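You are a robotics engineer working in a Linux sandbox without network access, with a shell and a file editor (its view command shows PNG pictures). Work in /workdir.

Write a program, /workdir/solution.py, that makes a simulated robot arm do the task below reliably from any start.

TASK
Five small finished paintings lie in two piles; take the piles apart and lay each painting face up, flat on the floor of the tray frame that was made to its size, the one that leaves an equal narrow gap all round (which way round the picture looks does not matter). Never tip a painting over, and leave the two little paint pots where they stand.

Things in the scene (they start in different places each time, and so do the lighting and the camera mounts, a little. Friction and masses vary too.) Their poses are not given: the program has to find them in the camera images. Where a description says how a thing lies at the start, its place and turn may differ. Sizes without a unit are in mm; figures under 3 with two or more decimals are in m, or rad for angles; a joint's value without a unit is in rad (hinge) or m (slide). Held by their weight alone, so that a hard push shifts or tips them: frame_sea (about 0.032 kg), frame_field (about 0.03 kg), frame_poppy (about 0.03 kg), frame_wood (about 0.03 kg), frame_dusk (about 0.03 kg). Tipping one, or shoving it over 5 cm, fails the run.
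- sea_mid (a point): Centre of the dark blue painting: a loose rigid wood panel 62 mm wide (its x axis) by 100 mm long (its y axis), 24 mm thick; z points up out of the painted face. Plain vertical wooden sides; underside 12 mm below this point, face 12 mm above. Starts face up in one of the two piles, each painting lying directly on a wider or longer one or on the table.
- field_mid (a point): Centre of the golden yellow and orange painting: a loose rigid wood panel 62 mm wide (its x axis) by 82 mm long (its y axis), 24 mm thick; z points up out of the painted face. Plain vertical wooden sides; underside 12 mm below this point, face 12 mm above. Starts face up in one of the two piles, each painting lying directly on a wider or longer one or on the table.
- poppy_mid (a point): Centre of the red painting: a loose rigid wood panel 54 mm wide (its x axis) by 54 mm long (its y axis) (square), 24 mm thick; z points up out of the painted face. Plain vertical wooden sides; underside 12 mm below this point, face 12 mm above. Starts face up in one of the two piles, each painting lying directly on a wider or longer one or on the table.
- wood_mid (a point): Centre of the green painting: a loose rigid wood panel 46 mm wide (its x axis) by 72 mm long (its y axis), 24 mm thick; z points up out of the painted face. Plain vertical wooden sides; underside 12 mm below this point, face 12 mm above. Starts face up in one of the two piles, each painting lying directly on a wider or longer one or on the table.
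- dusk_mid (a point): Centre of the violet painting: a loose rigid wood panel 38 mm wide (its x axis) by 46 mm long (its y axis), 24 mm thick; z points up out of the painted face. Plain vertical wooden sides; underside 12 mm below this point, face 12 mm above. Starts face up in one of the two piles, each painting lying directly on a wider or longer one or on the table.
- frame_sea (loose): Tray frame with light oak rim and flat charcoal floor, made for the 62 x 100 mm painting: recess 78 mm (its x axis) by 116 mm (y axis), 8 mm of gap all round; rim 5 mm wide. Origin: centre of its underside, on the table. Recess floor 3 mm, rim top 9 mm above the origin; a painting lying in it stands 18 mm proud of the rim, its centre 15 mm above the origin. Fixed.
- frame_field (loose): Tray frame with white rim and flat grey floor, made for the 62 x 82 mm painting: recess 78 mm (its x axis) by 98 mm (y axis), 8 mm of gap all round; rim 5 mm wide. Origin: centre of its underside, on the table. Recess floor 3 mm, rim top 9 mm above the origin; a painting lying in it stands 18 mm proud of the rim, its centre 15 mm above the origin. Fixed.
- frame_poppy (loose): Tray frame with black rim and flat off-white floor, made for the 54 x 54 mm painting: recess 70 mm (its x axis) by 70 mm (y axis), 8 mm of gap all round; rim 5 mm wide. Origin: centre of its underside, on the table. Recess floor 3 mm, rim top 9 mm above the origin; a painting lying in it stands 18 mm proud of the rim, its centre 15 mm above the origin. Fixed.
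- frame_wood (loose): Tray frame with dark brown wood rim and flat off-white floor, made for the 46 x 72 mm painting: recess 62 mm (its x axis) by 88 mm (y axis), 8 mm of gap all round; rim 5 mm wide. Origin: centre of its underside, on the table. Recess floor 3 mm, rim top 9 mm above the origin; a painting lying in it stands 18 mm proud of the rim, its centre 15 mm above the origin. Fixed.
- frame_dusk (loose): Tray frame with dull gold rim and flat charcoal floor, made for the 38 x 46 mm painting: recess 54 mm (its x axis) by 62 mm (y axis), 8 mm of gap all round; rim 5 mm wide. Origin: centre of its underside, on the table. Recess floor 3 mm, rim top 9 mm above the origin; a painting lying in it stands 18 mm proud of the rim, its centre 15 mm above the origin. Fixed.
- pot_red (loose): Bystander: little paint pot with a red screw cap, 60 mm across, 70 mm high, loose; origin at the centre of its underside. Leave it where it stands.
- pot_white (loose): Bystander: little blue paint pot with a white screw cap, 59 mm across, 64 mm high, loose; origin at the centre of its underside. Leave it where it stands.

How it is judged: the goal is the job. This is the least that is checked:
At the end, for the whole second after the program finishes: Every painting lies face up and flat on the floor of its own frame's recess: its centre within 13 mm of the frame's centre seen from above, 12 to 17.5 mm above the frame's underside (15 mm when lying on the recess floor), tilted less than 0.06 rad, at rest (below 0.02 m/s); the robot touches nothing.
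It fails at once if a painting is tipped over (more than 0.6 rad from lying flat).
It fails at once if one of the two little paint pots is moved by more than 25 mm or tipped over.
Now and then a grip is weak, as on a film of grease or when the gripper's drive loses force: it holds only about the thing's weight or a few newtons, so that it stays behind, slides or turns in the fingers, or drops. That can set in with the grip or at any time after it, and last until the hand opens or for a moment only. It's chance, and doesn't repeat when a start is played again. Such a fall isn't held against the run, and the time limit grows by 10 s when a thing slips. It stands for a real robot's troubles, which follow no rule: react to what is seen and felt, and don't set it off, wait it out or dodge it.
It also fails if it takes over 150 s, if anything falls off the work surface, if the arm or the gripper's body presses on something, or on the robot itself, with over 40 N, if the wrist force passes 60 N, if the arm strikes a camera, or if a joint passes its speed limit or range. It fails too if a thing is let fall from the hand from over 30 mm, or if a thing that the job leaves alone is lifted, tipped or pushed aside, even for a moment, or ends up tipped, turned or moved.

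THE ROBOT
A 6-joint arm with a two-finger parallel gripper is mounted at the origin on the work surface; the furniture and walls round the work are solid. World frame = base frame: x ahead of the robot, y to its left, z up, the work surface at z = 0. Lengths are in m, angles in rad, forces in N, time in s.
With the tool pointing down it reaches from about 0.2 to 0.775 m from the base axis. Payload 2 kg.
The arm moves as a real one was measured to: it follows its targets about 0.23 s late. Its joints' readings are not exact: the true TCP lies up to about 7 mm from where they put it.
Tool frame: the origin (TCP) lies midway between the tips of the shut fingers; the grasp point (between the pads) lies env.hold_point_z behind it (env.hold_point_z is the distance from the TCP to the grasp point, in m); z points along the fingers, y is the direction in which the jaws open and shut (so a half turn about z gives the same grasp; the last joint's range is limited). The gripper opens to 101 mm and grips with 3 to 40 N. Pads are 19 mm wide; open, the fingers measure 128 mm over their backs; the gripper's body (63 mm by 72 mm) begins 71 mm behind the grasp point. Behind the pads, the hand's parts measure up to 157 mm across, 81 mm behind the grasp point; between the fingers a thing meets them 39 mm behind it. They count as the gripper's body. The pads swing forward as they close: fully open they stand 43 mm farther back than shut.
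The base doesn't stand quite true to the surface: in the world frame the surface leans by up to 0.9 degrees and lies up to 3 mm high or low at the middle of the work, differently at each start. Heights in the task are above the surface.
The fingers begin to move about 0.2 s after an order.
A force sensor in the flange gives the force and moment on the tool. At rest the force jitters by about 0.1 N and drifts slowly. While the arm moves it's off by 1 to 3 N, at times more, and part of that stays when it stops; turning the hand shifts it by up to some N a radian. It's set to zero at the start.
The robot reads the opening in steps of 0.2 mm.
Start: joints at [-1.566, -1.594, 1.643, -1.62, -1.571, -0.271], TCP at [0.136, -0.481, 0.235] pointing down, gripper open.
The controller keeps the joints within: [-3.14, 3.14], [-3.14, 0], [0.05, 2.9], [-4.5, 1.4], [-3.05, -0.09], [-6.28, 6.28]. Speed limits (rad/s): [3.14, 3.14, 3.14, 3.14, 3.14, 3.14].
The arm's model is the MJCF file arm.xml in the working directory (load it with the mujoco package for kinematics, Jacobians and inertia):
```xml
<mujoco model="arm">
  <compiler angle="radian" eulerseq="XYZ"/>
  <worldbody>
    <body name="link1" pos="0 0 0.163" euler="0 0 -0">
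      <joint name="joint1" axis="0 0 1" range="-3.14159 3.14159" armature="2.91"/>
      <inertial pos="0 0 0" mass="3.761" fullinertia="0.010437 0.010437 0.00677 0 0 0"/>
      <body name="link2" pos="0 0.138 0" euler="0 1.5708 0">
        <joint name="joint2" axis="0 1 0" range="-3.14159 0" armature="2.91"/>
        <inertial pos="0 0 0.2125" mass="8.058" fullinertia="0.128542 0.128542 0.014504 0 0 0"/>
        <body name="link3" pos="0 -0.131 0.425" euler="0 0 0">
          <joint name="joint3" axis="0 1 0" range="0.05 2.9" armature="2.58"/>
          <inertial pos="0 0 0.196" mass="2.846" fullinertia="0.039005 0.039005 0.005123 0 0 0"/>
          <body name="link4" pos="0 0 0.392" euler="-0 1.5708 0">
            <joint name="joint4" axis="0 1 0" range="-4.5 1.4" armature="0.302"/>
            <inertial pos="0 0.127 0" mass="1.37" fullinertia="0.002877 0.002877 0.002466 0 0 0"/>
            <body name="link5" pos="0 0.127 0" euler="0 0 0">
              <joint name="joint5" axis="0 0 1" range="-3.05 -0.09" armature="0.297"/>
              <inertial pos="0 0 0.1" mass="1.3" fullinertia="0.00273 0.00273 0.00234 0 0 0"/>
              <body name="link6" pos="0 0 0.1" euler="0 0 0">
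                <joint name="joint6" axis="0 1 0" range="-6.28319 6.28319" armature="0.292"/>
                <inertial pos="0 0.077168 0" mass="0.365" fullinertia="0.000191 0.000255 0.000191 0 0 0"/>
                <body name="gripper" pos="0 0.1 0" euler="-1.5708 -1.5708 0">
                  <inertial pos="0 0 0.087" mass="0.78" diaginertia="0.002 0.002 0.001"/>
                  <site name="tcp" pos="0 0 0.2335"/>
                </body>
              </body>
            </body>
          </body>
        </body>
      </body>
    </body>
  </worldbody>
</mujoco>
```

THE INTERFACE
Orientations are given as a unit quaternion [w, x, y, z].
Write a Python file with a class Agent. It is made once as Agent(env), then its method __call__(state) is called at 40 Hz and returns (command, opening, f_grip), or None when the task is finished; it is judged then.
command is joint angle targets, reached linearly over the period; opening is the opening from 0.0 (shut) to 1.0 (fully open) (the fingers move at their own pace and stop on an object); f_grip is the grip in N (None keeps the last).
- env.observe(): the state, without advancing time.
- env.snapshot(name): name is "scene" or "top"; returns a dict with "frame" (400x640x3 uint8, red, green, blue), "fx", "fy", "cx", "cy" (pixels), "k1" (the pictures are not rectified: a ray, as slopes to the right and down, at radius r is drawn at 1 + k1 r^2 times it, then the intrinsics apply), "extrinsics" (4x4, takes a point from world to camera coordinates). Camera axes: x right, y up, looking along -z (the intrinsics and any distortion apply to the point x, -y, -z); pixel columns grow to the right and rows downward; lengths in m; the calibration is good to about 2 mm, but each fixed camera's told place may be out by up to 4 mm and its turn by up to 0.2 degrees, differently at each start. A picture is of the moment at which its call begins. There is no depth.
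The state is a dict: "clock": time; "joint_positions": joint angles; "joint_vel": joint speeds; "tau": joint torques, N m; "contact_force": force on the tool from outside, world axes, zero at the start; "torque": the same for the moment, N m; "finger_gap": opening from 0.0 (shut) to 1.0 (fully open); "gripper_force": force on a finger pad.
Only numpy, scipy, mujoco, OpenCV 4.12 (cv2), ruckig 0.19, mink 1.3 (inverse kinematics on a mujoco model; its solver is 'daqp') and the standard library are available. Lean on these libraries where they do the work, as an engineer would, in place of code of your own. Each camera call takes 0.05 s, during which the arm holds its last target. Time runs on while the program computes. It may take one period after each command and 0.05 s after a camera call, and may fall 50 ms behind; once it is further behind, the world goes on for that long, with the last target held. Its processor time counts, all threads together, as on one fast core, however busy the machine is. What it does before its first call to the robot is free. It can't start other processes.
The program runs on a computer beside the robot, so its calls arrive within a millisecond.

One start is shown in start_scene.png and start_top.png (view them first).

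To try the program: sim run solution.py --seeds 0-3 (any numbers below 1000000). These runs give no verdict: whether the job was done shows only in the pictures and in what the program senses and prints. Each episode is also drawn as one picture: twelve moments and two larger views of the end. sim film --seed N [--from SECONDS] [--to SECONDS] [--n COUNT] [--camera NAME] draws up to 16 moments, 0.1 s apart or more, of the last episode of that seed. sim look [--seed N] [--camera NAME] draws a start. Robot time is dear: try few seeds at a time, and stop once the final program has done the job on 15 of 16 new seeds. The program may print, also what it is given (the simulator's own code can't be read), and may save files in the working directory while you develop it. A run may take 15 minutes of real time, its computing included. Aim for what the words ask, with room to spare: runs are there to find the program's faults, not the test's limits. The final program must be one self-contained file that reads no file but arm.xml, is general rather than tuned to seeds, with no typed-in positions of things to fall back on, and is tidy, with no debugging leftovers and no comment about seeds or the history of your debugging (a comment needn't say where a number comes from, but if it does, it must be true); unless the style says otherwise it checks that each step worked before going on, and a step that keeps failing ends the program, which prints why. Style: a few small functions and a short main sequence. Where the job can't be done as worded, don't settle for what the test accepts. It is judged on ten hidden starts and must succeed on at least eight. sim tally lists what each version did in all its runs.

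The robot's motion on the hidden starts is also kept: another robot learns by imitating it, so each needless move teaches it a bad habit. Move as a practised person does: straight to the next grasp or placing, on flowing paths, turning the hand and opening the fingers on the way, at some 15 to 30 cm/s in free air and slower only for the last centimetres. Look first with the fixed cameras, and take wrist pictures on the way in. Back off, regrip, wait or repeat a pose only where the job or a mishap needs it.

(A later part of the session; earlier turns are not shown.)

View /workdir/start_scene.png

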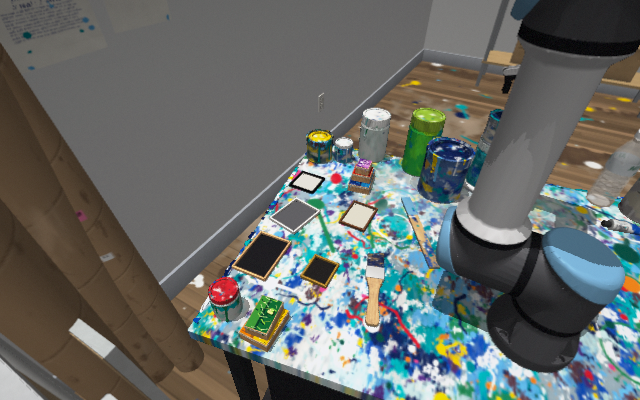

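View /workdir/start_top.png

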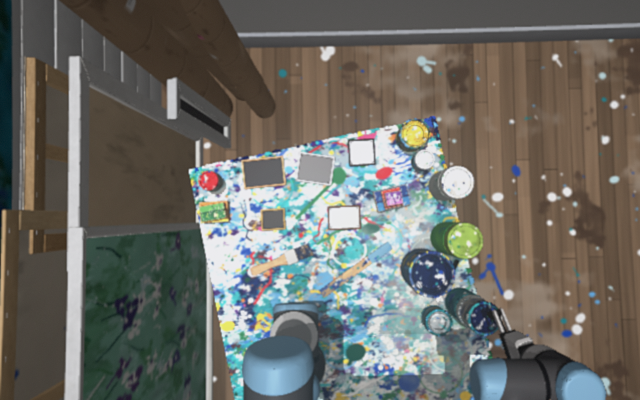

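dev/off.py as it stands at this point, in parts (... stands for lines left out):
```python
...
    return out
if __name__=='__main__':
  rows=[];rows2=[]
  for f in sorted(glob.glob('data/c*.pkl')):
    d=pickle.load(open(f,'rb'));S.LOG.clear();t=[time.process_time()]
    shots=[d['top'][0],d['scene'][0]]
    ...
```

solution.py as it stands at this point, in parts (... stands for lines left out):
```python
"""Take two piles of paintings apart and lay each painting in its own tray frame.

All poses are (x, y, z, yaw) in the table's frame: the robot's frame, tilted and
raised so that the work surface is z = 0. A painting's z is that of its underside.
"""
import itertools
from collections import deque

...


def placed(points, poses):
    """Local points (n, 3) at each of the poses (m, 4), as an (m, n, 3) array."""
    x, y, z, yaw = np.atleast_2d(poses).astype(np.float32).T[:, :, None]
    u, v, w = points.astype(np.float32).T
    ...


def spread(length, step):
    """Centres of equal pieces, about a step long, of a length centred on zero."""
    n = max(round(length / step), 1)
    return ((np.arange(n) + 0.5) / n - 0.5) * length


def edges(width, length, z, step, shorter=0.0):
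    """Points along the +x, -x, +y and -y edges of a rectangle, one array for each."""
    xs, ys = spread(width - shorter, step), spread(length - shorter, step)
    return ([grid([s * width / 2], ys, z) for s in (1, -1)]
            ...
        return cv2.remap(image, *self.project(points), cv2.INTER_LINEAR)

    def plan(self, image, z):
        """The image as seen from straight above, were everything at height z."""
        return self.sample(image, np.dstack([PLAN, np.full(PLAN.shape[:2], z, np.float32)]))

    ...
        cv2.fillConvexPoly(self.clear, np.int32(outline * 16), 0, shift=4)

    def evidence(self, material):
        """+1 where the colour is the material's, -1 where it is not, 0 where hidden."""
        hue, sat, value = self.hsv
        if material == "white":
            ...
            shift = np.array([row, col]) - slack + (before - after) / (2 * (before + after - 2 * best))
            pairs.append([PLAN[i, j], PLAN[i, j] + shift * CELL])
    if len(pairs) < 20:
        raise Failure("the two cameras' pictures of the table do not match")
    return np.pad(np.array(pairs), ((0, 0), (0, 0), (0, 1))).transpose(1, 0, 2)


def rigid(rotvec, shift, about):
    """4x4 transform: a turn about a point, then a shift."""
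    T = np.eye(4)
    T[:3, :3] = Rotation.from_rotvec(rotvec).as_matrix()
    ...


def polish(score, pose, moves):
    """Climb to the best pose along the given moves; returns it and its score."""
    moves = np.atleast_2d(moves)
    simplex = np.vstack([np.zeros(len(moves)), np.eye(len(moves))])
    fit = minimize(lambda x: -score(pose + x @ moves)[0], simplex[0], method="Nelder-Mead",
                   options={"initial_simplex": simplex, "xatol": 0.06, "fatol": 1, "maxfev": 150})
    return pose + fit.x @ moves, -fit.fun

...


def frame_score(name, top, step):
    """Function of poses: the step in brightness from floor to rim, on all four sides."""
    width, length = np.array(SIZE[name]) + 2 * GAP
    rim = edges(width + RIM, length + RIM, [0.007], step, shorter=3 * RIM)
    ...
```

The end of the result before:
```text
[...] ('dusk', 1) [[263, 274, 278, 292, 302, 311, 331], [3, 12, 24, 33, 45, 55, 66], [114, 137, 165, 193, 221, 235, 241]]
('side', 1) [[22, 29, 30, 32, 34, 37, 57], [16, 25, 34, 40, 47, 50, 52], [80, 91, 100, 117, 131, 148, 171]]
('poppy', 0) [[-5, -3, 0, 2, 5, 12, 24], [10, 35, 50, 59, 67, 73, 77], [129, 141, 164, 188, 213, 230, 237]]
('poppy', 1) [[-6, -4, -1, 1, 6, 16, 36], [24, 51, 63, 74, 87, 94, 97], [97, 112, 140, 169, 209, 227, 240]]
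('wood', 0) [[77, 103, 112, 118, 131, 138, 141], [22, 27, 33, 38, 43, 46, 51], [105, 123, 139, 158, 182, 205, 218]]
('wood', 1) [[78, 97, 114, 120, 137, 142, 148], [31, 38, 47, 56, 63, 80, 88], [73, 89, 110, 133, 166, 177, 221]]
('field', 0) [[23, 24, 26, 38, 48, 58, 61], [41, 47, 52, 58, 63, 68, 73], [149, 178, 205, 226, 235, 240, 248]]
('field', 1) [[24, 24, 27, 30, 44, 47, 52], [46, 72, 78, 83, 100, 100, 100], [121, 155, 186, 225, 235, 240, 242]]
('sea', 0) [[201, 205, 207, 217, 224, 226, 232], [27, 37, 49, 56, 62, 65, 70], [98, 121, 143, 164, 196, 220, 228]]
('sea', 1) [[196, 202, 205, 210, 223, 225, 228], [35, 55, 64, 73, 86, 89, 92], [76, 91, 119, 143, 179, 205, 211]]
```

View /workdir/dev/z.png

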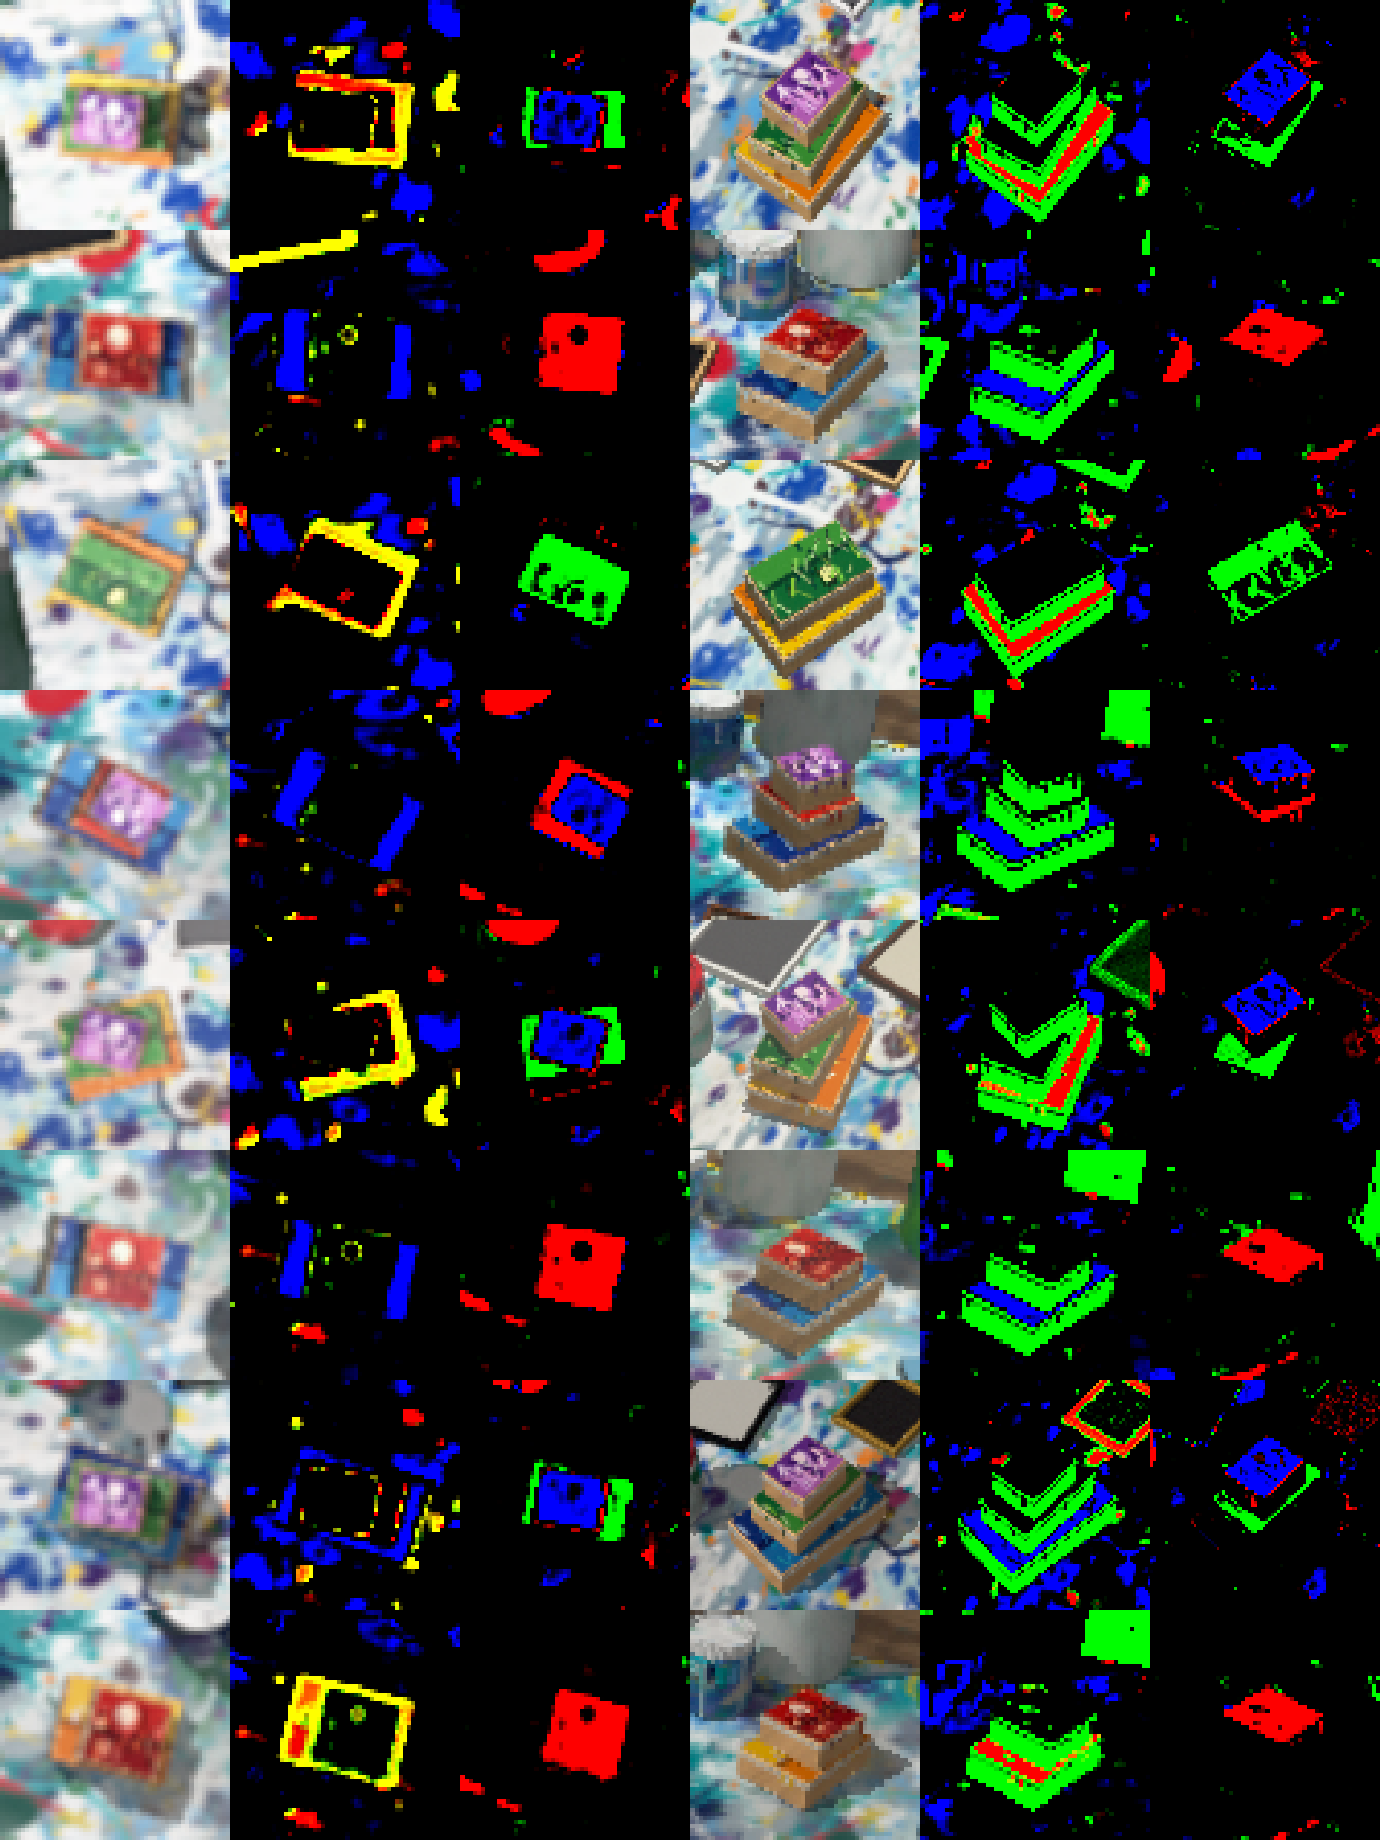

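```bash
cd /workdir; cat > solution.py <<'E'
"""Take two piles of paintings apart and lay each painting in its own tray frame.

Poses are (x, y, z, yaw) in the table's frame: the robot's frame, tilted and raised so
that the work surface is z = 0. A painting's z is that of its underside and its yaw that
of its width. The hand's z is that of the TCP and its yaw the direction of its jaws.
"""
import itertools
from collections import deque

import cv2
import mink
import mujoco
import numpy as np
import ruckig
from scipy.interpolate import BPoly, CubicSpline
from scipy.optimize import least_squares, minimize
from scipy.spatial.transform import Rotation

cv2.setNumThreads(1)

# The things. Paintings are listed smallest first, the order in which they hide one another.
SIZE = {"dusk": (0.038, 0.046), "poppy": (0.054, 0.054), "wood": (0.046, 0.072),
        "field": (0.062, 0.082), "sea": (0.062, 0.100)}
HUE = {"dusk": (290, 28), "poppy": (2, 16), "wood": (120, 32), "field": (42, 24),
       "sea": (214, 18), "side": (32, 13)}                 # centre and half width, degrees
RIM_IS_LIGHTER = {"dusk": True, "poppy": False, "wood": False, "field": True, "sea": True}
POTS = {"red pot": ("poppy", 0.070), "white pot": ("white", 0.064)}     # cap colour, height
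POT_RADIUS = 0.030
THICK, GAP, RIM, RIM_TOP, FLOOR = 0.024, 0.008, 0.005, 0.009, 0.003

# The hand and its motion.
DT = 0.025
STROKE, FINGER, PAD = 0.101, 0.014, 0.019       # full opening, finger thickness, pad width
GRIP = 12.0
DEPTH = 0.013                                   # how far the pads reach down a painting's sides
ROOM = 0.024                                    # opening beyond the painting's width
SQUEEZE = 0.005                                 # opening ordered short of the painting's width
SPEED, TOUCH_SPEED = 0.28, 0.014
TOUCH_ZONE = 0.004                              # the floor is felt for this far above and below
CLEARANCE = 0.014
LEAD = 0.115                                    # the arm's slowest time constant, as measured
LOOKOUT = (0.28, 0.15)                          # x and z at which the hand hides nothing
MAX_TRIES = 4

# Plan views cover the arm's reach in front of the robot.
CELL = 0.002
PLAN = np.stack(np.meshgrid(np.arange(0.15, 0.75, CELL), np.arange(-0.45, 0.45, CELL),
                            indexing="ij"), -1).astype(np.float32)
NUDGE = np.diag([0.003, 0.003, 0.003, 0.08])    # first steps of a search in x, y, z and yaw


class Failure(Exception):
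    """The job cannot go on."""


class Mishap(Exception):
    """A step went wrong; a fresh look and another try may mend it."""


# ---------------------------------------------------------------- geometry

def heading(yaw):
    return np.array([np.cos(yaw), np.sin(yaw), 0, 0])


def nearest_turn(yaw, near, period):
    return near + (yaw - near + period / 2) % period - period / 2


def symmetry(name):
    """The smallest turn after which a painting fits its frame again."""
    return np.pi / 2 if SIZE[name][0] == SIZE[name][1] else np.pi


def recess(name):
    return np.array(SIZE[name]) + 2 * GAP


def placed(points, poses):
    """Local points (n, 3) at each of the poses (m, 4), as an (m, n, 3) array."""
    x, y, z, yaw = np.atleast_2d(poses).astype(np.float32).T[:, :, None]
    u, v, w = points.astype(np.float32).T
    cos, sin = np.cos(yaw), np.sin(yaw)
    return np.stack([x + cos * u - sin * v, y + sin * u + cos * v, z + w], -1)


def beyond(points, size, pose):
    """How far points lie outside a rectangle, seen from above (negative inside)."""
    along = np.stack([heading(pose[3])[:2], heading(pose[3] + np.pi / 2)[:2]], 1)
    return (np.abs((points[..., :2] - pose[:2]) @ along) - np.divide(size, 2)).max(-1)


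def grid(xs, ys, zs):
    return np.array(list(itertools.product(xs, ys, zs)))


def spread(length, step):
    """Centres of equal pieces, about a step long, of a length centred on zero."""
    n = max(round(length / step), 1)
    return ((np.arange(n) + 0.5) / n - 0.5) * length


def box(width, length, bottom, top):
    return grid((-width / 2, width / 2), (-length / 2, length / 2), (bottom, top))


def slab(width, length, z):
    return grid(np.linspace(-width / 2, width / 2, 5), np.linspace(-length / 2, length / 2, 5), [z])


def edges(width, length, zs, step, shorter=0.0):
    """Points along the +x, -x, +y and -y edges of a rectangle, one array for each."""
    xs, ys = spread(width - shorter, step), spread(length - shorter, step)
    return ([grid([s * width / 2], ys, zs) for s in (1, -1)]
            + [grid(xs, [s * length / 2], zs) for s in (1, -1)])


def ring(radius):
    return np.array([radius * heading(a)[:3] for a in spread(2 * np.pi, np.pi / 12)])


def rigid(rotvec, shift, about):
    """4x4 transform: a turn about a point, then a shift."""
    T = np.eye(4)
    T[:3, :3] = Rotation.from_rotvec(rotvec).as_matrix()
    T[:3, 3] = about + shift - T[:3, :3] @ about
    return T


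# ---------------------------------------------------------------- cameras

def ramp(x, low, high):
    return np.clip((x - low) / (high - low), 0, 1)


class View:
    """A picture from one camera, and which of its pixels still count."""

    def __init__(self, env, camera, extrinsics=None):
        self.camera, self.shot = camera, env.snapshot(camera)
        self.image = self.shot["frame"].astype(np.float32)
        self.hsv = cv2.split(cv2.cvtColor(self.image, cv2.COLOR_RGB2HSV))
        self.clear = np.ones(self.image.shape[:2], np.float32)
        self.mount(self.shot["extrinsics"] if extrinsics is None else extrinsics)

    def mount(self, extrinsics):
        self.extrinsics = extrinsics.astype(np.float32)
        self.origin = np.linalg.inv(extrinsics)[:3, 3]

    def project(self, points):
        fx, fy, cx, cy, k1 = (float(self.shot[key]) for key in ("fx", "fy", "cx", "cy", "k1"))
        p = points.astype(np.float32) @ self.extrinsics[:3, :3].T + self.extrinsics[:3, 3]
        x, y = -p[..., 0] / p[..., 2], p[..., 1] / p[..., 2]
        scale = 1 + k1 * (x * x + y * y)
        return fx * x * scale + cx, fy * y * scale + cy

    def sample(self, image, points):
        return cv2.remap(image, *self.project(points), cv2.INTER_LINEAR)

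    def plan(self, image, z):
        """The image as seen from straight above, were everything at height z."""
        return self.sample(image, np.dstack([PLAN, np.full(PLAN.shape[:2], z, np.float32)]))

    def hide(self, points, pose):
        """Stop counting the pixels covered by a convex body."""
        outline = cv2.convexHull(np.stack(self.project(placed(points, pose)[0]), -1))
        cv2.fillConvexPoly(self.clear, np.int32(outline * 16), 0, shift=4)

    def evidence(self, material):
        """+1 where the colour is the material's, -1 where it is not, 0 where hidden."""
        hue, sat, value = self.hsv
        if material == "white":
            fit = ramp(sat, 0.16, 0.08) * ramp(value / np.percentile(value[::8, ::8], 98), 0.7, 0.85)
        else:
            centre, half = HUE[material]
            off = np.abs(hue - centre)
            fit = ramp(np.minimum(off, 360 - off), half + 4, half - 4) * ramp(sat, 0.08, 0.2)
        if material == "side":
            fit *= ramp(sat, 0.74, 0.62)
        elif material == "field" and self.camera == "scene":    # wood has the same hue, but duller
            fit *= ramp(sat, 0.56, 0.68)
        elif material == "sea":
            fit *= ramp(sat, 0.25, 0.45)
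        return (2 * fit - 1) * self.clear


def table_matches(top, scene, frames):
    """Where patches of the table's paint splashes lie in each of the two plan views."""
    plans = [cv2.GaussianBlur(v.plan(v.image, 0.0), (0, 0), blur) for v, blur in ((top, 0.5), (scene, 1.1))]
    a, b = [p - cv2.blur(p, (15, 15)) for p in plans]
    framed = np.any([beyond(PLAN, recess(name), pose) < 0.025 for name, pose in frames.items()], 0)
    half, slack, pairs = 10, 9, []
    far = half + slack
    for i, j in itertools.product(*[range(far, n - far, 16) for n in framed.shape]):
        if framed[i, j]:
            continue
        match = cv2.matchTemplate(b[i - far:i + far + 1, j - far:j + far + 1],
                                  a[i - half:i + half + 1, j - half:j + half + 1], cv2.TM_CCORR_NORMED)
        _, best, _, (col, row) = cv2.minMaxLoc(match)
        if best > 0.85 and 0 < row < 2 * slack and 0 < col < 2 * slack:
            before, after = match[[row - 1, row], [col, col - 1]], match[[row + 1, row], [col, col + 1]]
            shift = np.array([row, col]) - slack + (before - after) / (2 * (before + after - 2 * best))
            pairs.append([PLAN[i, j], PLAN[i, j] + shift * CELL])
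    if len(pairs) < 20:
        raise Failure("the two cameras' pictures of the table do not match")
    return np.pad(np.array(pairs), ((0, 0), (0, 0), (0, 1))).transpose(1, 0, 2)


def calibrate(views, frames):
    """Find the likeliest camera errors and table lean that make the two views agree.

    Remounts the views in the table's frame and returns the table-to-robot transform.
    """
    seen = table_matches(*views, frames)
    middle = np.append(PLAN.mean((0, 1)), 0)
    sigma = np.array(2 * ([0.0017] * 3 + [0.002] * 3) + [0.007, 0.007, 0.0018])

    def transforms(x):
        p = x * sigma
        table = rigid([p[12], p[13], 0], [0, 0, p[14]], middle)
        return table, [np.linalg.inv(table) @ rigid(p[k:k + 3], p[k + 3:k + 6], view.origin)
                       for k, view in zip((0, 6), views)]

    def residuals(x):
        hits = []
        for T, view, points in zip(transforms(x)[1], views, seen):
            origin, rays = T[:3, :3] @ view.origin + T[:3, 3], (points - view.origin) @ T[:3, :3].T
            hits.append((origin - rays * origin[2] / rays[:, 2:])[:, :2])
        miss = (hits[0] - hits[1]) / 0.001
        return np.append(miss / (1 + 2 * (miss ** 2).sum(1, keepdims=True)) ** 0.25, x)

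    table, fixes = transforms(least_squares(residuals, np.zeros(15), xtol=1e-3, ftol=1e-4).x)
    for view, fix in zip(views, fixes):
        view.mount(view.shot["extrinsics"] @ np.linalg.inv(fix))
    return table


# ---------------------------------------------------------------- finding things

def peaks(views, material, z, width, count):
    """Poses at which both views show a patch of a colour, of about this width, at height z."""
    both = np.minimum(*[view.plan(evidence, z) for view, evidence in zip(views, material)])
    cells = round(width / CELL)
    patch = cv2.blur(both, (cells, cells)) - cv2.blur(both, (2 * cells, 2 * cells))
    found = []
    for _ in range(count):
        col, row = cv2.minMaxLoc(patch)[3]
        found.append(np.array([*PLAN[row, col], z, 0]))
        cv2.circle(patch, (col, row), cells, -1e9, -1)
    return found


def scan(score, starts, reach, step, turns):
    """The best pose on a coarse grid round each of the starts, best first."""
    shifts = np.arange(-reach, reach + step / 2, step)
    moves = np.insert(grid(shifts, shifts, turns), 2, 0, axis=1)
    scores = np.array([score(start + moves) for start in starts])
    return [starts[i] + moves[scores[i].argmax()] for i in np.argsort(-scores.max(1))]


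def polish(score, pose, moves):
    """Climb to the best pose along the given moves; returns it and its score."""
    simplex = np.vstack([np.zeros(len(moves)), np.eye(len(moves))])
    fit = minimize(lambda x: -score(pose + x @ moves)[0], simplex[0], method="Nelder-Mead",
                   options={"initial_simplex": simplex, "xatol": 0.08, "fatol": 1, "maxfev": 120})
    return pose + fit.x @ moves, -fit.fun


def painting_score(name, views, step):
    """Function of poses: how well the face, its outline and the wooden sides fit (-1 to 1)."""
    width, length = SIZE[name]
    face = grid(spread(width - 0.003, step), spread(length - 0.003, step), [THICK])
    border = np.vstack([edge for out in spread(0.005, step) + 0.001
                        for edge in edges(width + 2 * out, length + 2 * out, [THICK], step)])
    weights = np.r_[np.full(len(face), 0.7 / len(face)), np.full(len(border), -0.3 / len(border))]
    sides = edges(width, length, spread(THICK, step) + THICK / 2, step)
    ends = np.cumsum([0] + [len(side) for side in sides])
    flat, sides = np.vstack([face, border]), np.vstack(sides)
    colour = [view.evidence(name) for view in views]
    scene, timber = views[-1], views[-1].evidence("side")

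    def score(poses):
        poses = np.atleast_2d(poses)
        points = placed(flat, poses)
        painted = np.mean([view.sample(e, points) @ weights for view, e in zip(views, colour)], 0)
        to_camera = scene.origin[:2] - poses[:, :2]
        angle = np.arctan2(to_camera[:, 1], to_camera[:, 0]) - poses[:, 3]
        facing = np.maximum(np.cos(angle[:, None] - np.pi * np.array([0, 1, 0.5, -0.5])), 0)
        wooden = np.add.reduceat(scene.sample(timber, placed(sides, poses)), ends[:-1], axis=1)
        return 0.7 * painted + 0.3 * (wooden * facing).sum(1) / (facing @ np.diff(ends))

    return score


def resting_height(pose, frames):
    """The nearest height at which a painting here could lie flat, or its own if none is near."""
    base = FLOOR * any(beyond(pose, recess(name), frame) < 0 for name, frame in frames.items())
    level = base + THICK * max(round((pose[2] - base) / THICK), 0)
    return level if pose[2] < base or abs(pose[2] - level) < 0.004 else pose[2]


def find_painting(name, views, frames, hints):
    """The best pose of a painting and its score, trying the hints and every patch of its colour."""
    colour = [view.evidence(name) for view in views]
    starts = hints + [peak - [0, 0, THICK, 0] for layer in (1, 2, 3)
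                      for peak in peaks(views, colour, layer * THICK, 0.9 * SIZE[name][0], 2)]
    rough = scan(painting_score(name, views, 0.007), starts, 0.015, 0.006, spread(symmetry(name), np.pi / 12))
    score = painting_score(name, views, 0.0025)
    pose, _ = max((polish(score, start, NUDGE) for start in rough[:3]), key=lambda fit: fit[1])
    pose[2] = resting_height(pose, frames)
    return polish(score, pose, NUDGE[[0, 1, 3]] / 2)


def find_paintings(views, frames, known):
    """Poses of all paintings. One that cannot be seen keeps its known pose, if it has one."""
    found = {}
    for name in SIZE:
        hints = [pose - [0, 0, THICK, 0] for pose in found.values() if pose[2] > THICK / 2]
        found[name], fit = find_painting(name, views, frames, hints + ([known[name]] if name in known else []))
        if fit < 0.25:
            if name not in known:
                raise Failure(f"cannot see the {name} painting lying face up")
            found[name] = known[name]
        for view in views:
            view.hide(box(*SIZE[name], 0, THICK), found[name])
    return found


def find_pot(name, views):
    """Pose of a pot's cap: a disc of the right colour and height in both views."""
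    material, height = POTS[name]
    colour = [view.evidence(material) for view in views]
    cap, around = np.vstack([ring(r * POT_RADIUS) for r in (0.3, 0.6, 0.85)]), ring(1.2 * POT_RADIUS)

    def score(poses):
        return np.mean([view.sample(e, placed(cap, poses)).mean(1) - view.sample(e, placed(around, poses)).mean(1)
                        for view, e in zip(views, colour)], 0) / 2

    pose = scan(score, peaks(views, colour, height, 1.5 * POT_RADIUS, 12), 0.012, 0.003, [0])[0]
    if score(pose)[0] < 0.4:
        raise Failure(f"cannot see the {name}")
    return pose


def frame_score(name, top, step):
    """Function of poses: the step in brightness from floor to rim, on all four sides."""
    size = recess(name)
    rim = edges(*size + RIM, [0.007], step, shorter=0.010 + RIM)
    floor = edges(*size - 0.008, [0.005], step, shorter=0.002)
    ends = np.cumsum([0] + [len(side) for side in rim])
    rim, floor = np.vstack(rim), np.vstack(floor)
    light = (top.image[..., 0] + top.image[..., 1]) / 510 * (1 if RIM_IS_LIGHTER[name] else -1)

    def score(poses):
        inner = top.sample(light, placed(floor, poses))
        rise = top.sample(light, placed(rim, poses)) - inner
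        sides = np.add.reduceat(rise, ends[:-1], axis=1) / np.diff(ends)
        return (sides.mean(1) + sides.min(1)) / 2 - inner.std(1)

    return score


def find_frames(top):
    """Rough poses of the empty frames, looked for round the plain grey patches of the picture."""
    plan, square = top.plan(top.image, FLOOR), np.ones((3, 3))
    busy = cv2.morphologyEx(plan, cv2.MORPH_GRADIENT, square).max(2)
    plain = cv2.erode(np.uint8((busy < 12) & (np.ptp(plan, axis=2) < 40)), square)
    _, _, stats, centres = cv2.connectedComponentsWithStats(plain, connectivity=4)
    starts = [np.array([*PLAN[0, 0] + CELL * centre[::-1], 0, 0])
              for centre, area in zip(centres, stats[:, cv2.CC_STAT_AREA]) if 60 < area < 3000]
    return {name: scan(frame_score(name, top, 0.015), starts, 0.012, 0.004, spread(np.pi, np.pi / 30))[0]
            for name in SIZE}


def refine_frame(name, top, pose):
    """A frame's exact pose near the given one, or None if its rim cannot be made out."""
    rough = scan(frame_score(name, top, 0.008), [pose], 0.015, 0.003, spread(0.55, 0.05))[0]
    pose, fit = polish(frame_score(name, top, 0.003), rough, NUDGE[[0, 1, 3]] / 2)
    return pose if fit > 0.07 else None


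# ---------------------------------------------------------------- the scene and ways through it

class Scene:
    """What is known of the things on the table."""

    def __init__(self, env):
        self.env = env
        views = [View(env, "top"), View(env, "scene")]
        rough = find_frames(views[0])
        self.table = calibrate(views, rough)
        self.mounts = {view.camera: view.extrinsics for view in views}
        self.frames = {name: refine_frame(name, views[0], pose) for name, pose in rough.items()}
        for name, pose in self.frames.items():
            if pose is None:
                raise Failure(f"cannot see the frame for the {name} painting")
        self.paintings = find_paintings(views, self.frames, {})
        self.pots = [find_pot(name, views) for name in POTS]

    def survey(self):
        """Look at everything again. The hand must be out of the way."""
        views = [View(self.env, camera, mount) for camera, mount in self.mounts.items()]
        for name, pose in self.frames.items():
            moved = refine_frame(name, views[0], pose)
            self.frames[name] = pose if moved is None else moved
        self.paintings = find_paintings(views, self.frames, self.paintings)

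    def glance(self, name, pose, hand, opening):
        """Pose and score of a painting that lies between the fingers, near the given pose."""
        view = View(self.env, "scene", self.mounts["scene"])
        for part in hand_parts(opening):
            view.hide(part, hand)
        score = painting_score(name, [view], 0.002)
        return polish(score, scan(score, [pose], 0.008, 0.004, [0])[0], NUDGE[:2] / 2)

    def is_seated(self, name):
        pose = self.paintings[name]
        corners = placed(box(*SIZE[name], 0, 0), pose)
        return pose[2] < RIM_TOP and beyond(corners, recess(name), self.frames[name]).max() < -0.001

    def must_precede(self, first, second):
        """Does the first painting lie on the second, or on the second's frame?"""
        pose, other = self.paintings[first], self.paintings[second]
        points = placed(slab(*SIZE[first], 0), pose)
        on_top = pose[2] > other[2] + THICK / 4 and beyond(points, SIZE[second], other).min() < 0
        return on_top or beyond(points, recess(second), self.frames[second]).min() < 0

    def next_painting(self, hand):
        """The first painting of the shortest workable order, or None when all are in place."""
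        todo = [name for name in SIZE if not self.is_seated(name)]
        if not todo:
            return None
        barred = {(b, a) for a, b in itertools.permutations(todo, 2) if self.must_precede(a, b)}
        orders = [order for order in itertools.permutations(todo)
                  if barred.isdisjoint(itertools.combinations(order, 2))]
        if not orders:
            raise Failure("the remaining paintings are in one another's way")

        def travel(order):
            stops = [hand] + [place[name] for name in order for place in (self.paintings, self.frames)]
            return np.linalg.norm(np.diff(stops, axis=0)[:, :2], axis=1).sum()

        return min(orders, key=travel)[0]

    def clearance(self, points, skip=None):
        """Least distance from the points to any thing but the painting to skip."""
        solids = [(SIZE[name], pose, pose[2] + THICK) for name, pose in self.paintings.items() if name != skip]
        solids += [(recess(name) + 2 * RIM, pose, RIM_TOP) for name, pose in self.frames.items()]
        gaps = [np.maximum(beyond(points, size, pose), points[..., 2] - top) for size, pose, top in solids]
        gaps += [np.maximum(np.linalg.norm(points[..., :2] - pot[:2], axis=-1) - POT_RADIUS, points[..., 2] - pot[2])
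                 for pot in self.pots]
        return np.min(gaps, initial=np.inf)

    def grasp(self, name, hand):
        """Hand pose and width for a grasp with room for the fingers, turning the hand little."""
        pose, options = self.paintings[name], []
        for width, turn in zip(SIZE[name], (0, np.pi / 2)):
            if width + ROOM / 2 < STROKE:
                yaw = nearest_turn(pose[3] + turn, hand[3], np.pi)
                grasp = np.array([*pose[:2], pose[2] + THICK - DEPTH - retraction(width), yaw])
                fingers = np.vstack(hand_parts(width + ROOM)) - [0, 0, 0.005]
                room = min(self.clearance(placed(fingers, grasp), skip=name), 0.004)
                options.append((-room, width, abs(yaw - hand[3]), grasp))
        _, width, _, grasp = min(options, key=lambda option: option[:3])
        return grasp, width

    def route(self, start, goal, body, skip=None):
        """The lowest arch from start to goal on which the body's points clear everything."""
        lowest = max(min(start[2], goal[2]) + 0.05, start[2], goal[2])
        for height in lowest + np.arange(0, 0.15, 0.01):
            over = [np.array([*end[:2], height, end[3]]) for end in (start, goal)]
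            curve = BPoly(np.array([start, over[0], over[0], over[1], over[1], goal])[:, None], [0, 1])
            path = curve(np.linspace(0, 1, 60))
            away = np.min([np.linalg.norm(path[:, :2] - end[:2], axis=1) for end in (start, goal)], 0) > 0.004
            if self.clearance(placed(body, path[away]), skip) > CLEARANCE:
                return path
        raise Failure("found no clear way for the hand")


# ---------------------------------------------------------------- the robot

def retraction(opening):
    """How far the fingertips stand behind the TCP: they swing on 55 mm links."""
    link, shut = 0.055, 0.06
    return link * (np.cos(shut) - np.cos(np.arcsin(np.sin(shut) + min(opening, STROKE) / (2 * link))))


def hand_parts(opening):
    """Corners of the two fingers and of the linkage and body above them."""
    tips = retraction(opening)
    fingers = [box(FINGER, PAD, tips, tips + 0.04) + [side * (opening + FINGER) / 2, 0, 0] for side in (1, -1)]
    return fingers + [box(opening + 0.06, PAD, tips + 0.035, 0.1), box(0.072, 0.063, 0.07, 0.3)]


class Robot:
    """Turns hand poses into joint targets. Its generators yield once per control period."""

    def __init__(self, state):
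        model = mujoco.MjModel.from_xml_path("arm.xml")
        self.target, self.actual = mink.Configuration(model), mink.Configuration(model)
        self.task = mink.FrameTask("tcp", "site", position_cost=1.0, orientation_cost=1.0)
        self.state, self.command, self.opening = state, state["joint_positions"], STROKE
        self.target.update(self.command)
        self.table = np.eye(4)
        self.offset = np.zeros(4)               # the hand as the cameras see it, less as the joints tell it
        self.pose = np.zeros(4)                 # the pose last ordered
        self.forces = deque(maxlen=12)

    def sense(self, state):
        self.state = state
        self.forces.append(state["contact_force"][2])

    def gap(self):
        return self.state["finger_gap"] * STROKE

    def push(self):
        """Upward force that has only just set in; the sensor's slow drift is left out."""
        return self.forces[-1] - np.median(self.forces)

    def measured_pose(self):
        self.actual.update(self.state["joint_positions"])
        T = np.linalg.inv(self.table) @ self.actual.get_transform_frame_to_world("tcp", "site").as_matrix()
        yaw = nearest_turn(np.arctan2(T[1, 1], T[0, 1]), self.pose[3], 2 * np.pi)
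        return np.append(T[:3, 3], yaw) + self.offset

    def aim(self, pose, lead=LEAD):
        """Order a pose, running ahead of the motion to make up for part of the arm's lag."""
        self.pose, T = pose, np.eye(4)
        T[:3, :3] = np.array([heading(pose[3] + np.pi / 2)[:3], heading(pose[3])[:3], [0, 0, -1]]).T
        T[:3, 3] = (pose - self.offset)[:3]
        self.task.set_target(mink.SE3.from_matrix(self.table @ T))
        before = self.target.q
        for _ in range(3):
            self.target.integrate_inplace(mink.solve_ik(self.target, [self.task], DT, "daqp", damping=1e-8), DT)
        self.command = self.target.q + lead / DT * (self.target.q - before)

    def halt(self, rise=0.0):
        """Stay where the hand is now, or a little above."""
        self.aim(self.measured_pose() + [0, 0, rise, 0], lead=0)

    def follow(self, path, end_speed=0.0):
        """Run along a path with smooth changes of speed, yielding the share of it done."""
        lengths = np.r_[0, np.cumsum(np.linalg.norm(np.diff(path, axis=0) * [1, 1, 1, 0.15], axis=1))]
        curve = CubicSpline(lengths, path)
        limits, timing = ruckig.InputParameter(1), ruckig.Trajectory(1)
        limits.current_position, limits.target_position = [0.0], [lengths[-1]]
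        limits.target_velocity, limits.max_velocity, limits.max_jerk = [end_speed], [SPEED], [5.0]
        limits.max_acceleration, limits.min_acceleration = [0.8], [-0.5]
        ruckig.Ruckig(1).calculate(limits, timing)
        for t in np.linspace(0, timing.duration, int(timing.duration / DT) + 2)[1:]:
            done = timing.at_time(t)[0][0]
            self.aim(curve(done))
            yield done / lengths[-1]

    def wait_until(self, condition, timeout):
        """Hold still until the condition is met; returns whether it was."""
        self.command, deadline = self.target.q, self.state["clock"] + timeout
        while not condition() and self.state["clock"] < deadline:
            yield
        return condition()


# ---------------------------------------------------------------- the steps of the job

def move_empty(robot, scene, goal, opening):
    """Take the empty hand to a pose, setting the fingers on the way."""
    body = np.vstack([slab(gap + 2 * FINGER, PAD, retraction(gap)) for gap in (opening, robot.opening)])
    for share in robot.follow(scene.route(robot.pose, goal, body)):
        if share > 0.2:
            robot.opening = opening
        if robot.push() > 12:
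            robot.halt(rise=0.005)
            raise Mishap("the hand struck something")
        yield


def pick(robot, scene, name):
    """Grip a painting; returns its pose in the fingers."""
    grasp, width = scene.grasp(name, robot.pose)
    yield from move_empty(robot, scene, grasp, min(width + ROOM, STROKE))
    robot.opening = width - SQUEEZE
    gripped = yield from robot.wait_until(lambda: robot.state["gripper_force"] > GRIP / 2
                                          and robot.gap() < width + 0.002, 1.2)
    if not gripped or robot.gap() < width - SQUEEZE / 2:
        raise Mishap(f"got no firm grip on the {name} painting")

    # The jaws have drawn the painting to their middle, which shows where the hand truly is.
    pose = scene.paintings[name]
    seen, fit = scene.glance(name, pose, grasp, width)
    if fit > 0.2:
        jaws = heading(grasp[3])
        shift = jaws * (jaws @ (seen - pose))
        robot.offset, robot.pose, pose = robot.offset + shift, robot.pose + shift, pose + shift
    return pose


def lay(robot, scene, name, pose):
    """Carry the gripped painting from its pose to its frame and lower it until it touches."""
    frame, held, width = scene.frames[name], pose - robot.pose, robot.gap()
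    seat = np.array([*frame[:2], FLOOR, nearest_turn(frame[3], pose[3], symmetry(name))])
    body = placed(slab(*SIZE[name], 0), held)[0]
    body = np.vstack([body] + hand_parts(width)[:2])
    path = scene.route(robot.pose, seat - held + [0, 0, TOUCH_ZONE, 0], body, skip=name)

    def creep():
        for _ in np.arange(0, 2.5 * TOUCH_ZONE, TOUCH_SPEED * DT):
            robot.aim(robot.pose - [0, 0, TOUCH_SPEED * DT, 0])
            yield 1.0

    del scene.paintings[name]
    for share in itertools.chain(robot.follow(path, TOUCH_SPEED), creep()):
        if robot.gap() < width - SQUEEZE / 2:
            robot.halt(rise=0.01)
            raise Mishap(f"the {name} painting slipped from the fingers")
        low = share > 0.5 and robot.measured_pose()[2] < path[-1, 2] + 0.015
        if low and robot.push() > 4:
            break
        yield
    robot.halt()
    return seat


def release(robot, scene, name, seat):
    """Let the painting go and check that it lies in its frame."""
    width = robot.gap()
    robot.opening = min(width + ROOM, STROKE)
    if not (yield from robot.wait_until(lambda: robot.gap() > width + 0.003, 1.5)):
        raise Failure("the fingers do not open")
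    scene.paintings[name], fit = scene.glance(name, seat, robot.pose, robot.gap())
    if fit < 0.2 or not scene.is_seated(name):
        raise Mishap(f"the {name} painting may not lie in its frame")


def step_back_and_look(robot, scene):
    """Draw the hand out of the cameras' way, towards the base, and survey the table."""
    robot.opening = min(max(robot.opening, robot.gap() + ROOM / 2), STROKE)
    yield from robot.wait_until(lambda: robot.gap() > robot.opening - ROOM / 2, 1.0)
    x, z = LOOKOUT
    goal = np.array([x, np.clip(robot.pose[1], -0.12, 0.0), z, robot.pose[3]])
    yield from move_empty(robot, scene, goal, robot.opening)
    yield from robot.wait_until(lambda: False, 0.1)
    scene.survey()


def job(env, robot):
    scene = Scene(env)
    robot.table = scene.table
    robot.pose = robot.measured_pose()
    tries = dict.fromkeys(SIZE, 0)
    while name := scene.next_painting(robot.pose):
        tries[name] += 1
        if tries[name] > MAX_TRIES:
            raise Failure(f"the {name} painting is still not in its frame after {MAX_TRIES} tries")
        try:
            pose = yield from pick(robot, scene, name)
            seat = yield from lay(robot, scene, name, pose)
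            yield from release(robot, scene, name, seat)
            if scene.next_painting(robot.pose):
                continue
        except Mishap as mishap:
            print(f"{robot.state['clock']:.1f} s: {mishap}; looking again")
        yield from step_back_and_look(robot, scene)
    print("all five paintings lie in their frames")


class Agent:
    def __init__(self, env):
        self.robot = Robot(env.observe())
        self.steps = job(env, self.robot)

    def __call__(self, state):
        self.robot.sense(state)
        try:
            next(self.steps)
        except StopIteration:
            return None
        except (Failure, Mishap) as reason:
            print(f"giving up: {reason}")
            return None
        return self.robot.command, self.robot.opening / STROKE, GRIP
E
cat > dev/off.py <<'E'
import sys,time,pickle,glob; sys.path.insert(0,'.')
from solution import *
import solution as S
np.set_printoptions(precision=1,suppress=True,linewidth=200)
class Env:
    def __init__(s,d):s.d=d
    def snapshot(s,n):return s.d[n][0]
def draw(v,P,F={},pots=[],Z=5):
        im=cv2.resize(v.shot['frame'],None,fx=Z,fy=Z,interpolation=cv2.INTER_CUBIC)
        def pl(pts,pose,col,closed=True):
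            uv=(np.stack(v.project(placed(pts,pose)[0]),-1)+.5)*Z-.5
            cv2.polylines(im,[np.int32(uv*16)],closed,col,1,cv2.LINE_AA,4)
        for n,p in P.items():
            b=box(*SIZE[n],0,THICK);pl(b[[1,3,7,5]],p,(0,0,0))
        for n,p in F.items(): pl(box(*(np.array(SIZE[n])+.021),0,.009)[[1,3,7,5]],p,(255,0,0))
        for p in pots: pl(ring(.03),p,(0,255,0))
        return im
if __name__=='__main__':
  rows=[];fp=S.find_painting;L=[]
  def fp2(*a):r=fp(*a);L.append(r[1]);return r
  S.find_painting=fp2
  for f in sorted(glob.glob('data/c*.pkl'))[int(sys.argv[1]):int(sys.argv[2])]:
    env=Env(pickle.load(open(f,'rb')));t=time.process_time();L.clear()
    try:sc=Scene(env)
    except Failure as e:print(f,e);continue
    t=time.process_time()-t
    P=sc.paintings;vs=[View(env,c,m) for c,m in sc.mounts.items()]
    print('%.2f'%t,np.array(L)*100,np.array([p[2] for p in P.values()])*1e3,np.array(sc.pots)[:,:2].ravel()*1e3,np.array([frame_score(n,vs[0],.003)(p)[0] for n,p in sc.frames.items()])*100)
    ims=[draw(v,P,sc.frames,sc.pots) for v in vs];r=[]
    for sgn in(1,-1):
      c=np.median([p[:2] for p in P.values() if p[1]*sgn>0] or [[.43,.24*sgn]],0)
      for v,im in zip(vs,ims):
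        u,w=[int(a[0]*5) for a in v.project(np.array([[*c,.035]]))];h=180 if v.camera=='scene' and sgn>0 else 120
        r.append(cv2.resize(im[w-h:w+h,u-h:u+h],(240,240),interpolation=cv2.INTER_AREA))
    rows.append(np.hstack(r))
  rows=(rows+[rows[0]*0]*12)[:12]
  cv2.imwrite('dev/z.png',np.hstack([np.vstack(rows[:6]),np.vstack(rows[6:])])[...,::-1])
E
OMP_NUM_THREADS=1 OPENBLAS_NUM_THREADS=1 python dev/off.py 0 12
```

View /workdir/dev/z.png

```text
1.08 [63.4 80.1 41.7 43.7 42.5] [48. 24. 24.  0.  0.] [ 549.  239.  580. -355.] [31.7 43.2 38.4 40.2 41.5]
1.07 [68.2 37.1 68.6 39.2 40.6] [48. 24. 24.  0.  0.] [ 548.  230.  565. -361.] [28.3 44.9 38.7 39.4 36.5]
0.98 [68.7 73.2 44.3 37.5 46.8] [48. 24. 24.  0.  0.] [ 545.  209.  560. -340.] [35.7 46.4 37.1 36.4 51.3]
1.06 [64.9 31.8 76.7 33.1 42.5] [48. 24. 24.  0.  0.] [ 537.  264.  582. -365.] [28.4 47.9 43.2 28.6 33.3]
1.11 [64.5 65.  45.7 37.6 42.5] [48. 24. 24.  0.  0.] [ 540.  224.  580. -365.] [35.6 45.9 34.6 23.9 43.9]
1.06 [64.6 39.2 75.  37.3 42.7] [48.  24.  24.   4.2  0. ] [ 553.  230.  566. -353.] [35.3 45.8 35.4 17.7 39.5]
0.99 [59.8 71.7 45.4 32.5 45.2] [48. 24. 24.  0.  0.] [ 558.  238.  586. -367.] [25.  35.6 28.6 14.6 29.2]
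1.08 [66.1 34.9 78.5 34.6 41.3] [48.  28.5 24.   0.   0. ] [ 551.  220.  584. -366.] [29.  40.6 36.4 20.2 36.6]
1.08 [59.9 71.1 37.7 35.4 44. ] [48. 24. 24.  0.  0.] [ 555.  235.  576. -359.] [31.3 43.7 40.8 21.2 37.7]
1.15 [64.6 42.5 73.2 42.5 39.9] [48. 24. 24.  0.  0.] [ 545.  236.  574. -371.] [32.7 45.1 36.8 18.1 37.1]
1.15 [72.5 70.4 45.2 41.  46.1] [48. 24. 24.  0.  0.] [ 547.  224.  572. -347.] [30.1 45.1 39.1 33.9 33. ]
1.02 [72.2 77.4 42.9 38.6 43.8] [48. 24. 24.  0.  0.] [ 532.  206.  541. -343.] [33.9 46.  35.  43.2 44.8]
```

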